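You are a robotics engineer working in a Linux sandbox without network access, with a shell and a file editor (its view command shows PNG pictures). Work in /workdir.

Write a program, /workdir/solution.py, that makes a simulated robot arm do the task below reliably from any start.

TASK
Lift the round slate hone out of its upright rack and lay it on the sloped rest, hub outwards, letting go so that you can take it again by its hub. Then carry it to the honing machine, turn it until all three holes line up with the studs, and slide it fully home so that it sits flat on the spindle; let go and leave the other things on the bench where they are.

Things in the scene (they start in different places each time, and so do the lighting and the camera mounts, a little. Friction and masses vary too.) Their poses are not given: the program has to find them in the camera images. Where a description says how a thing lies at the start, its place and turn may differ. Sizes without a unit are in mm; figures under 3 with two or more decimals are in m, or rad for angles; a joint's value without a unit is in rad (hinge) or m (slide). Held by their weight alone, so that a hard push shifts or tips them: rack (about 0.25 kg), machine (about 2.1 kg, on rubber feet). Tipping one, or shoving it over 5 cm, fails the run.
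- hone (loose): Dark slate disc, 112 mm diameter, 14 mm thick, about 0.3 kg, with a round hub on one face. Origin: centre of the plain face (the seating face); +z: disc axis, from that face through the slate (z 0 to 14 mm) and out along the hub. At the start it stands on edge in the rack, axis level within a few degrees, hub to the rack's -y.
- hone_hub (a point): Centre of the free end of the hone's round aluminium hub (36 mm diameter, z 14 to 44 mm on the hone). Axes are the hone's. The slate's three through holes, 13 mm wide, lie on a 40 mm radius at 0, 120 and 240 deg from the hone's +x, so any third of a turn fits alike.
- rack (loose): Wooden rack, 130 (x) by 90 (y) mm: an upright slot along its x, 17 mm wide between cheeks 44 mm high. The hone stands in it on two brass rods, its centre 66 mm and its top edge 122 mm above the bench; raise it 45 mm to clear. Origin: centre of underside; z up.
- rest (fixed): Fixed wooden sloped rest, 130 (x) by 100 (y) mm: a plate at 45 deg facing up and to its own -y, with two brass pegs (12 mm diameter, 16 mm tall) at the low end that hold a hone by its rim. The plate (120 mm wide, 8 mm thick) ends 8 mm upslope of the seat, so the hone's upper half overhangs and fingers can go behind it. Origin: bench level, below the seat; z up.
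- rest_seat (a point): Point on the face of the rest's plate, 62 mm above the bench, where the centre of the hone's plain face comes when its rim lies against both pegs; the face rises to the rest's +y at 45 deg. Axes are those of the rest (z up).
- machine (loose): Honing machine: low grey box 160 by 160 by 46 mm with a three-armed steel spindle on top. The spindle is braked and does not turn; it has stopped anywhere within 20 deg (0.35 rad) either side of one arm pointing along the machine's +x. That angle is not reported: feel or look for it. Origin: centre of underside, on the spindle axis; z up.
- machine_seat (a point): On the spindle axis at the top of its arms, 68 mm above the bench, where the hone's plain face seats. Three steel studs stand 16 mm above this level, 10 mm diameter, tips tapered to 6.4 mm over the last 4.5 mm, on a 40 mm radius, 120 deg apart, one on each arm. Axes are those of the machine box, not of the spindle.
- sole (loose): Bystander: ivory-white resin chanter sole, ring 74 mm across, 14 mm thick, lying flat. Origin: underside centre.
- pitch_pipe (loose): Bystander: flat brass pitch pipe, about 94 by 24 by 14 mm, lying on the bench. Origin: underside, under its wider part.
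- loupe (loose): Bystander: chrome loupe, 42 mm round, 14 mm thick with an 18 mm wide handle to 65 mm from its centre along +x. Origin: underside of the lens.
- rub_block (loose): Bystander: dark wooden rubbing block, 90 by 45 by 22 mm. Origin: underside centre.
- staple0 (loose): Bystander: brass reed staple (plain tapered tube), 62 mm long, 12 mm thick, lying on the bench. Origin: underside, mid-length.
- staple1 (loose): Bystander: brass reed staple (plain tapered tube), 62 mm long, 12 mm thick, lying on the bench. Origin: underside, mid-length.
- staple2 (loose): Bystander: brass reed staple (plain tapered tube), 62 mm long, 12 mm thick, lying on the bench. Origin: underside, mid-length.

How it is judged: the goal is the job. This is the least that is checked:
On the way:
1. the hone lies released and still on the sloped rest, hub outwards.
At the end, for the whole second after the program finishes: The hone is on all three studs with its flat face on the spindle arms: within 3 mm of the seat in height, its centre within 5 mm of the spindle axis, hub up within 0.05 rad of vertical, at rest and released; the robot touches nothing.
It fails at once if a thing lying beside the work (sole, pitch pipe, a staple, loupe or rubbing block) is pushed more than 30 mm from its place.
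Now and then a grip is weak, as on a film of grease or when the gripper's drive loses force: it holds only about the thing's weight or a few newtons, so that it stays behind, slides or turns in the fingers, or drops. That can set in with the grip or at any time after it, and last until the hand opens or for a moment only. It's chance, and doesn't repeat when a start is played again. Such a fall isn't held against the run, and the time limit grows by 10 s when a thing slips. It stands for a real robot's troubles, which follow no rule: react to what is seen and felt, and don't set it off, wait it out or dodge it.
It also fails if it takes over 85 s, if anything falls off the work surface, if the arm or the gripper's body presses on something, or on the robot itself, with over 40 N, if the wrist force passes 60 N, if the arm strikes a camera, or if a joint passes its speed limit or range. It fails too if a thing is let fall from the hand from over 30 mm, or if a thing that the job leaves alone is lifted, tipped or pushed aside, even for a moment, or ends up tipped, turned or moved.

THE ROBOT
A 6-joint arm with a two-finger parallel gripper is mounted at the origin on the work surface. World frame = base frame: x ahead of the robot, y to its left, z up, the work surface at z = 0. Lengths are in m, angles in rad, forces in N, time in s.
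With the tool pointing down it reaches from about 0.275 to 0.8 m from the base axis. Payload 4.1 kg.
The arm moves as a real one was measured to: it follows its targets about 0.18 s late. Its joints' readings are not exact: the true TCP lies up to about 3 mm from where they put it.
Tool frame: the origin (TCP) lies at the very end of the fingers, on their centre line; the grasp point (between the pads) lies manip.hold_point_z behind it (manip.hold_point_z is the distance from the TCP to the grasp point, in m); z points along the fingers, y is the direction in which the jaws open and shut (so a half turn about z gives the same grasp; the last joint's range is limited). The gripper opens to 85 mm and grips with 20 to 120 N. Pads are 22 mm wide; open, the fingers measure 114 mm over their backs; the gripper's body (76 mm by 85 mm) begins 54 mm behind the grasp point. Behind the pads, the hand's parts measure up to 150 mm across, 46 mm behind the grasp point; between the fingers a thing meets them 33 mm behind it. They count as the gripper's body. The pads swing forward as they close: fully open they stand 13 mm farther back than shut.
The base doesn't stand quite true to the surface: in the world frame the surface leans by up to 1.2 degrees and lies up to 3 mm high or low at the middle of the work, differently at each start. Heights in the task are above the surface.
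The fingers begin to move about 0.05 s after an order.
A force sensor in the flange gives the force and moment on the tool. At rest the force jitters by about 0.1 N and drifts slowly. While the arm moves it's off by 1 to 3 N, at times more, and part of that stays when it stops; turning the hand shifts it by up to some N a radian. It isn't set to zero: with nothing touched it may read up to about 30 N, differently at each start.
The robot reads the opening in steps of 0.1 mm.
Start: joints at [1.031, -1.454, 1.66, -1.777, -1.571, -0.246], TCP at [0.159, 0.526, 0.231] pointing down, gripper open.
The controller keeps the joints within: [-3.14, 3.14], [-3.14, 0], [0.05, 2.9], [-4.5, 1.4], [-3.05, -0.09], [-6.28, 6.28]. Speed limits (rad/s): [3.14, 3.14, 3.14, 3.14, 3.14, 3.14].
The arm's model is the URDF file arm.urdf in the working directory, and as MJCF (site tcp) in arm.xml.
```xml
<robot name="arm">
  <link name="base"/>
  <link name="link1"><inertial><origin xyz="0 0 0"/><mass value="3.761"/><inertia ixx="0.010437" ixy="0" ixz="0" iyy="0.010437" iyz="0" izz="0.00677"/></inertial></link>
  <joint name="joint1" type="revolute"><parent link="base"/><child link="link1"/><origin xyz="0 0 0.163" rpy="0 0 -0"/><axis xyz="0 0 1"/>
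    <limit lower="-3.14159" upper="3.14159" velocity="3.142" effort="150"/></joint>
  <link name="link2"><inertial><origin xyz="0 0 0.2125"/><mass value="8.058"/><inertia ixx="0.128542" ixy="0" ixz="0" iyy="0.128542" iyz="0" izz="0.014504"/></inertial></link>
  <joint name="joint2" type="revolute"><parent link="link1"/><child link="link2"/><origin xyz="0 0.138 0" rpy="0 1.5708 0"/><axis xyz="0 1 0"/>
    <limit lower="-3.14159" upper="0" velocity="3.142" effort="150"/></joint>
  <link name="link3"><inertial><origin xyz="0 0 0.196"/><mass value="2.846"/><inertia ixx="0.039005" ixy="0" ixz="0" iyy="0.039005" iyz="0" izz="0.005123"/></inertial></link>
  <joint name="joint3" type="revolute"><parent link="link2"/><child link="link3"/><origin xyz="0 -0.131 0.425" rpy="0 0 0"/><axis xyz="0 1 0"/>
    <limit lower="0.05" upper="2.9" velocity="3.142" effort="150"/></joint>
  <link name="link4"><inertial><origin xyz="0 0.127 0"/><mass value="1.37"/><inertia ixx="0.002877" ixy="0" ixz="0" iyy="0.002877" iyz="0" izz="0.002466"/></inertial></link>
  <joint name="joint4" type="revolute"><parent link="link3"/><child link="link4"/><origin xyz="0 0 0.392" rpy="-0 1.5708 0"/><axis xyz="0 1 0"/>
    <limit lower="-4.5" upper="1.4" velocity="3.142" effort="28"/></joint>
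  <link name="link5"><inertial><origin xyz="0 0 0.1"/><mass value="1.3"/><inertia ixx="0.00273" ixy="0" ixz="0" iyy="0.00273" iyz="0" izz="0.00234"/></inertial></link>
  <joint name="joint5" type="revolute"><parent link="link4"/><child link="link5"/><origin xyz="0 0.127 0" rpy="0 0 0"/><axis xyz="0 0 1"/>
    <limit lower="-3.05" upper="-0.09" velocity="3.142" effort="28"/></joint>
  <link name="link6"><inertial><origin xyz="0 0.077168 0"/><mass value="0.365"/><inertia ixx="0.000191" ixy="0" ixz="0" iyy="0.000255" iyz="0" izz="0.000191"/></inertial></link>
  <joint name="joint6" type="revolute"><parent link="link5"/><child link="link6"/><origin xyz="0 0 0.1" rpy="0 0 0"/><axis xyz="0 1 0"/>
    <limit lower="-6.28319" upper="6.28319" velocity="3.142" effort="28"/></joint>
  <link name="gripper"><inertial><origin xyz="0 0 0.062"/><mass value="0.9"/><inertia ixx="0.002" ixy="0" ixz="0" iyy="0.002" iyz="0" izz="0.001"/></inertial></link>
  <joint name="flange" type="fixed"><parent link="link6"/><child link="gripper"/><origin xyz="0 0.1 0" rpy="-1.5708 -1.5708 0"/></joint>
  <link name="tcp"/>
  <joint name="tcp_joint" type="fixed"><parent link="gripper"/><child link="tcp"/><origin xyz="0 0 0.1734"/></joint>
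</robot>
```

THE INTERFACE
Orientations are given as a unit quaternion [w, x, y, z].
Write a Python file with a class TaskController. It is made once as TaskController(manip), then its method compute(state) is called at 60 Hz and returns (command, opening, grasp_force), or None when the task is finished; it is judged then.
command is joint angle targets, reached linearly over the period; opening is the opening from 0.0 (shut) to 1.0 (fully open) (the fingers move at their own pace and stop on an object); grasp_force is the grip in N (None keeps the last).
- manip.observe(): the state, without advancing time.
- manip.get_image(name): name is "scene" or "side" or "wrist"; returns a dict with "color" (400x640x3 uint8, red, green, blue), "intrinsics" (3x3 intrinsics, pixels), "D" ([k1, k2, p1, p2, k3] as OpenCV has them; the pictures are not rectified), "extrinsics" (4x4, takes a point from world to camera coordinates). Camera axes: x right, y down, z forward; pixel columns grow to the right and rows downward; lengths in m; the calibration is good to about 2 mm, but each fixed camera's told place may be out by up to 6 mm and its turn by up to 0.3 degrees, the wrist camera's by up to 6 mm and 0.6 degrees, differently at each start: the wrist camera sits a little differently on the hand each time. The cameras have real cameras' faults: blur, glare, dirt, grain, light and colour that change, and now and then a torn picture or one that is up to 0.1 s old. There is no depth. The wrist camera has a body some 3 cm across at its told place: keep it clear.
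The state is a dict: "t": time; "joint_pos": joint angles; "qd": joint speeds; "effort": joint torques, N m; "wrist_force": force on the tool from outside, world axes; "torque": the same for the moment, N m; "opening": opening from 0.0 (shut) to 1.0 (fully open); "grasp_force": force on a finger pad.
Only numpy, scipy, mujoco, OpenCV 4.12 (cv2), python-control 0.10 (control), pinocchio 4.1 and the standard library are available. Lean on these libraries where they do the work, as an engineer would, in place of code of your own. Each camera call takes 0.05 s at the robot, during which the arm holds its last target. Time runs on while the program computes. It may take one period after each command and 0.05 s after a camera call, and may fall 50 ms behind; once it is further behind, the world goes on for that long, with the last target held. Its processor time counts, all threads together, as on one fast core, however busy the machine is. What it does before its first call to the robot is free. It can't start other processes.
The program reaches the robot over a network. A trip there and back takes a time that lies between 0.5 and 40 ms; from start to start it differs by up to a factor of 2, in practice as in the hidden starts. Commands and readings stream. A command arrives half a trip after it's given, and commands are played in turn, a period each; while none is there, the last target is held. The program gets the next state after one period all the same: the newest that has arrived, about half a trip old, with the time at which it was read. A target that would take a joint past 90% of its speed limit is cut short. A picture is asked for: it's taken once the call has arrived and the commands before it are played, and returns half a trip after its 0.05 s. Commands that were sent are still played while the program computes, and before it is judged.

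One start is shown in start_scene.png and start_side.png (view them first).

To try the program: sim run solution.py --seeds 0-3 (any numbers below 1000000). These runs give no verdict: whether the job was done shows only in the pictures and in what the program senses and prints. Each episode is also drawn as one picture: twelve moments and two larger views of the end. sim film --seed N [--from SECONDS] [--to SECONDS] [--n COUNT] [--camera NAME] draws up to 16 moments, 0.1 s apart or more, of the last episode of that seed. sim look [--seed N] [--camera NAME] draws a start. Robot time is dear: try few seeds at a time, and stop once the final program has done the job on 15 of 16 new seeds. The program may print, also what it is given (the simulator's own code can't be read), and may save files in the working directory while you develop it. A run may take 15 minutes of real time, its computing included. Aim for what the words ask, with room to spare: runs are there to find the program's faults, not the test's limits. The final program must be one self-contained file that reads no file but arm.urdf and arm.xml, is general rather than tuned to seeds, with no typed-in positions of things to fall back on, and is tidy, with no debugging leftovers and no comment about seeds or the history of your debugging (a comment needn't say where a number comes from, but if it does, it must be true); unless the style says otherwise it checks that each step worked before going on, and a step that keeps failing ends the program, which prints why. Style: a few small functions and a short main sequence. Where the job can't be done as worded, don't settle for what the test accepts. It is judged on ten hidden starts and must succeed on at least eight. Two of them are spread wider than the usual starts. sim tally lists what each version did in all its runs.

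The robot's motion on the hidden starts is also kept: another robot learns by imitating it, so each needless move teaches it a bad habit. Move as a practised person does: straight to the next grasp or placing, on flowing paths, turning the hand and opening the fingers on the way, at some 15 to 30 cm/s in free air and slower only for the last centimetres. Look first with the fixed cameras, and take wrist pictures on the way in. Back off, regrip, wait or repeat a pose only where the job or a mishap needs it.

View /workdir/start_scene.png

View /workdir/start_side.png

```bash
cd /workdir; ls -la; cat arm.xml; sim --help; sim run --help; nproc
```

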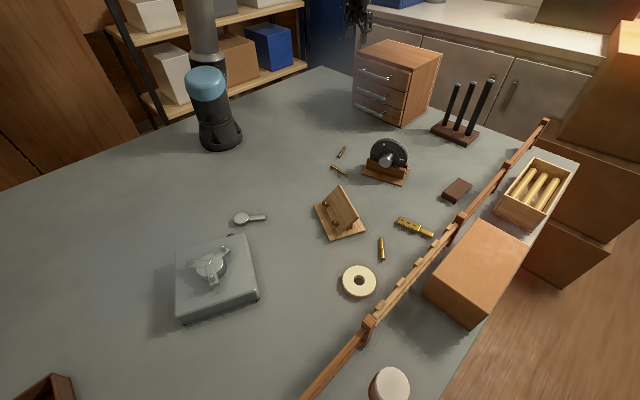

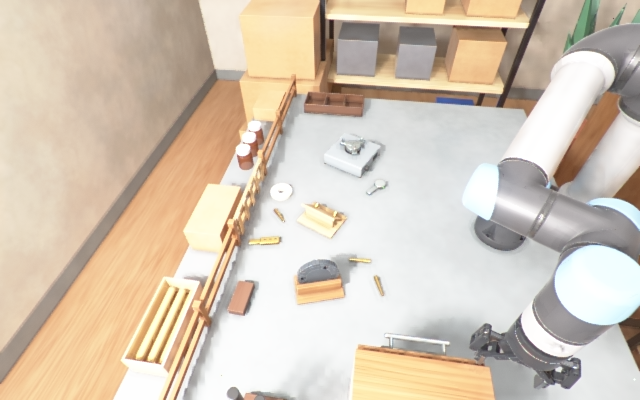

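```text
total 580
drwxr-xr-x  3 agent agent   4096 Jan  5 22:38 .
drwxr-xr-x 23 root  root    4096 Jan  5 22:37 ..
-rw-r--r--  1 agent agent   2853 Jan  1  1970 arm.urdf
-rw-r--r--  1 agent agent   1908 Jan  1  1970 arm.xml
drwxr-xr-x  2 agent agent   4096 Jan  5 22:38 pics
-rw-r--r--  1 agent agent 275355 Jan  1  1970 start_scene.png
-rw-r--r--  1 agent agent 293980 Jan  1  1970 start_side.png
<mujoco model="arm">
  <compiler angle="radian" eulerseq="XYZ"/>
  <worldbody>
    <body name="link1" pos="0 0 0.163" euler="0 0 -0">
      <joint name="joint1" axis="0 0 1" range="-3.14159 3.14159" armature="2.92"/>
      <inertial pos="0 0 0" mass="3.761" fullinertia="0.010437 0.010437 0.00677 0 0 0"/>
      <body name="link2" pos="0 0.138 0" euler="0 1.5708 0">
        <joint name="joint2" axis="0 1 0" range="-3.14159 0" armature="2.92"/>
        <inertial pos="0 0 0.2125" mass="8.058" fullinertia="0.128542 0.128542 0.014504 0 0 0"/>
        <body name="link3" pos="0 -0.131 0.425" euler="0 0 0">
          <joint name="joint3" axis="0 1 0" range="0.05 2.9" armature="2.59"/>
          <inertial pos="0 0 0.196" mass="2.846" fullinertia="0.039005 0.039005 0.005123 0 0 0"/>
          <body name="link4" pos="0 0 0.392" euler="-0 1.5708 0">
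            <joint name="joint4" axis="0 1 0" range="-4.5 1.4" armature="0.302"/>
            <inertial pos="0 0.127 0" mass="1.37" fullinertia="0.002877 0.002877 0.002466 0 0 0"/>
            <body name="link5" pos="0 0.127 0" euler="0 0 0">
              <joint name="joint5" axis="0 0 1" range="-3.05 -0.09" armature="0.297"/>
              <inertial pos="0 0 0.1" mass="1.3" fullinertia="0.00273 0.00273 0.00234 0 0 0"/>
              <body name="link6" pos="0 0 0.1" euler="0 0 0">
                <joint name="joint6" axis="0 1 0" range="-6.28319 6.28319" armature="0.292"/>
                <inertial pos="0 0.077168 0" mass="0.365" fullinertia="0.000191 0.000255 0.000191 0 0 0"/>
                <body name="gripper" pos="0 0.1 0" euler="-1.5708 -1.5708 0">
                  <inertial pos="0 0 0.062" mass="0.9" diaginertia="0.002 0.002 0.001"/>
                  <site name="tcp" pos="0 0 0.1734"/>
                </body>
              </body>
            </body>
          </body>
        </body>
      </body>
    </body>
  </worldbody>
</mujoco>usage: sim [-h] {run,look,film,tally} ...

positional arguments:
  {run,look,film,tally}

options:
  -h, --help            show this help message and exit
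usage: sim run [-h] [--seeds SEEDS] [--film] program

positional arguments:
  program

options:
  -h, --help     show this help message and exit
  --seeds SEEDS
  --film
4
```

```bash
cd /workdir; sim look --help; sim film --help; for s in 1 2 3; do sim look --seed $s; done; sim look --seed 1 --camera wrist; ls pics; sim tally; python -c "import matplotlib; print('mpl')"; python -c "import PIL; print('pil')"
```

```text
usage: sim look [-h] [--seed SEED] [--camera CAMERA]

options:
  -h, --help       show this help message and exit
  --seed SEED
  --camera CAMERA
usage: sim film [-h] [--seed SEED] [--from START] [--to STOP] [--n N]
                [--camera CAMERA]

options:
  -h, --help       show this help message and exit
  --seed SEED
  --from START
  --to STOP
  --n N
  --camera CAMERA
picture: /workdir/pics/look_1.png
picture: /workdir/pics/look_2.png
picture: /workdir/pics/look_3.png
picture: /workdir/pics/look_4.png
look_1.png
look_2.png
look_3.png
look_4.png
no runs yet
mpl
pil
```

View /workdir/pics/look_1.png

View /workdir/pics/look_2.png

View /workdir/pics/look_3.png

View /workdir/pics/look_4.png

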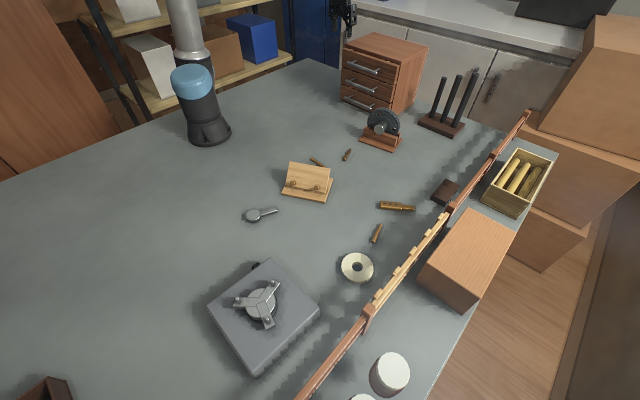

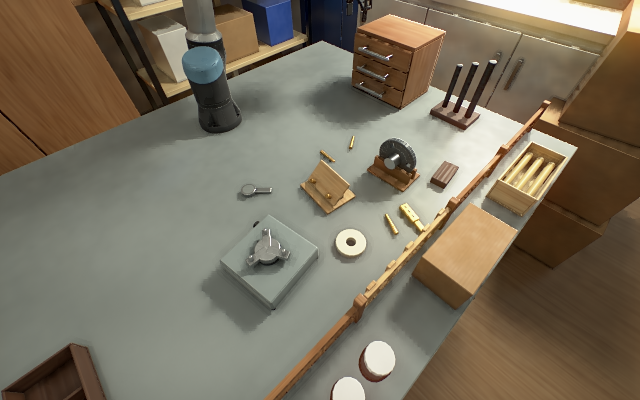

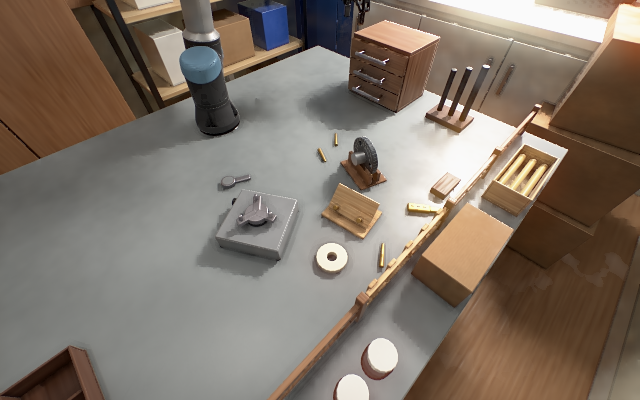

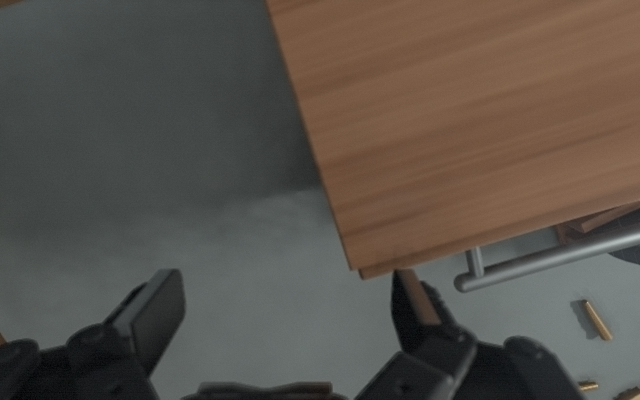

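```bash
cd /workdir; mkdir -p dev data; cat > dev/cap.py <<'E'
import numpy as np, pickle, glob, os
class TaskController:
    def __init__(s, manip): s.m=manip
    def compute(s, st):
        d={n:s.m.get_image(n) for n in ("scene","side","wrist")}
        d['scene2']=s.m.get_image('scene'); d['side2']=s.m.get_image('side')
        d['st']=st
        k="%08x"%(abs(hash(tuple(d['scene']['extrinsics'].ravel())))%2**32)
        pickle.dump(d,open(f'/workdir/data/start_{k}.pkl','wb'))
        np.set_printoptions(precision=4,suppress=True)
        print(k,s.m.hold_point_z,[a for a in dir(s.m) if a[0]!='_'])
        print(st)
        for n in ("scene","side","wrist"):
            print(n,d[n].keys(),d[n]['intrinsics'].ravel(),d[n]['D']);print(np.linalg.inv(d[n]['extrinsics']))
        return None
E
time sim run dev/cap.py --seeds 0-1; ls data
```

```text
seed 0: ran (1.75 s)
  peaks (forces smoothed over 0.04 s; joint_speed as a share of its limit): {'wrist_N': 0.02, 'joint_speed': 0.0}
  printed:
    b08586bb 0.0187 ['PlanningError', 'get_image', 'hold_point_z', 'observe']
    {'t': 0.0, 'joint_pos': array([ 1.0309, -1.4535,  1.66  , -1.7773, -1.5708, -0.2461]), 'qd': array([ 0.0008, -0.0006, -0.0015, -0.0008, -0.0011,  0.0001]), 'effort': array([ -0.0232, -28.1235, -22.6323,  -2.5077,  -0.0186,   0.0017]), 'wrist_force': array([  3.6612,   6.5087, -10.8684]), 'torque': array([ 0.1653, -0.2123, -0.0701]), 'grasp_force': 0.0, 'opening': 0.9996955503512881}
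    scene dict_keys(['color', 'intrinsics', 'D', 'extrinsics']) [273.2963   0.     319.5      0.     273.2963 199.5      0.       0.
       1.    ] [-0.0058  0.0002  0.      0.      0.    ]
    [[ 0.705   0.552  -0.4452  0.8541]
     [ 0.7091 -0.5407  0.4526 -0.3306]
     [ 0.0091 -0.6348 -0.7726  0.6053]
     [ 0.      0.      0.      1.    ]]
    side dict_keys(['color', 'intrinsics', 'D', 'extrinsics']) [360.225    0.     321.2333   0.     359.8583 200.35     0.       0.
       1.    ] [-0.0533  0.0613  0.0001  0.0002 -0.0203]
    [[-0.987  -0.1225  0.1043  0.437 ]
     [-0.1602  0.692  -0.7039  0.778 ]
     [ 0.014  -0.7115 -0.7026  0.8728]
     [ 0.      0.      0.      1.    ]]
    wrist dict_keys(['color', 'intrinsics', 'D', 'extrinsics']) [358.9333   0.     319.5      0.     359.7222 199.5      0.       0.
       1.    ] [-0.0602  0.06    0.      0.      0.    ]
    [[ 0.9569 -0.2776 -0.0858  0.1913]
     [-0.2906 -0.9143 -0.2822  0.5948]
     [-0.0001  0.295  -0.9555  0.3747]
     [ 0.      0.      0.      1.    ]]
seed 1: ran (1.74 s)
  peaks (forces smoothed over 0.04 s; joint_speed as a share of its limit): {'wrist_N': 0.02, 'joint_speed': 0.0}
  printed:
    44695090 0.0187 ['PlanningError', 'get_image', 'hold_point_z', 'observe']
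    {'t': 0.0, 'joint_pos': array([ 1.0309, -1.4535,  1.66  , -1.7773, -1.5708, -0.2461]), 'qd': array([-0.0001,  0.0006, -0.0014, -0.0004,  0.0022,  0.0009]), 'effort': array([ -0.5401, -27.3934, -22.738 ,  -2.5372,  -0.0262,   0.004 ]), 'wrist_force': array([ 0.8233, -6.5815, -2.8127]), 'torque': array([-0.0597,  0.0305, -0.0679]), 'grasp_force': 0.0, 'opening': 0.9996955503512881}
    scene dict_keys(['color', 'intrinsics', 'D', 'extrinsics']) [273.2963   0.     319.5      0.     273.2963 199.5      0.       0.
       1.    ] [-0.0058  0.0002  0.      0.      0.    ]
    [[ 0.7313  0.4963 -0.4678  0.866 ]
     [ 0.682  -0.5383  0.4952 -0.3447]
     [-0.006  -0.6811 -0.7321  0.5628]
     [ 0.      0.      0.      1.    ]]
    side dict_keys(['color', 'intrinsics', 'D', 'extrinsics']) [360.225    0.     321.2333   0.     359.8583 200.35     0.       0.
       1.    ] [-0.0533  0.0613  0.0001  0.0002 -0.0203]
    [[-0.992  -0.0896  0.0892  0.4508]
     [-0.1265  0.6946 -0.7082  0.803 ]
     [ 0.0015 -0.7138 -0.7004  0.8763]
     [ 0.      0.      0.      1.    ]]
    wrist dict_keys(['color', 'intrinsics', 'D', 'extrinsics']) [358.9333   0.     319.5      0.     359.7222 199.5      0.       0.
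       1.    ] [-0.0602  0.06    0.      0.      0.    ]
    [[ 0.9569 -0.2776 -0.0858  0.1913]
     [-0.2906 -0.9143 -0.2823  0.5948]
     [-0.      0.295  -0.9555  0.3747]
     [ 0.      0.      0.      1.    ]]
2 run
start_44695090.pkl
start_b08586bb.pkl

real	0m5.053s
user	0m0.021s
sys	0m0.004s
```

```bash
cd /workdir; sim run dev/cap.py --seeds 2-23 > dev/cap.log; python - <<'E'
import re,os
t=open('dev/cap.log').read()
m=[('0','b08586bb'),('1','44695090')]+re.findall(r'seed (\d+):.*?printed:\s+(\w{8})',t,re.S)
for s,k in m: os.rename(f'data/start_{k}.pkl',f'data/s{s}.pkl')
import pickle,numpy as np,cv2
for cam,sl in (('scene',np.s_[90:390,170:490]),('side',np.s_[80:380,190:510])):
  for h in (0,1):
    ims=[pickle.load(open(f'data/s{s}.pkl','rb'))[cam]['color'][sl] for s in range(12*h,12*h+12)]
    g=np.vstack([np.hstack(ims[i*4:i*4+4]) for i in range(3)])
    cv2.imwrite(f'dev/{cam}{h}.png',cv2.resize(g[...,::-1],None,fx=1.4,fy=1.4,interpolation=cv2.INTER_CUBIC))
E
```

View /workdir/dev/scene0.png

View /workdir/dev/scene1.png

View /workdir/dev/side0.png

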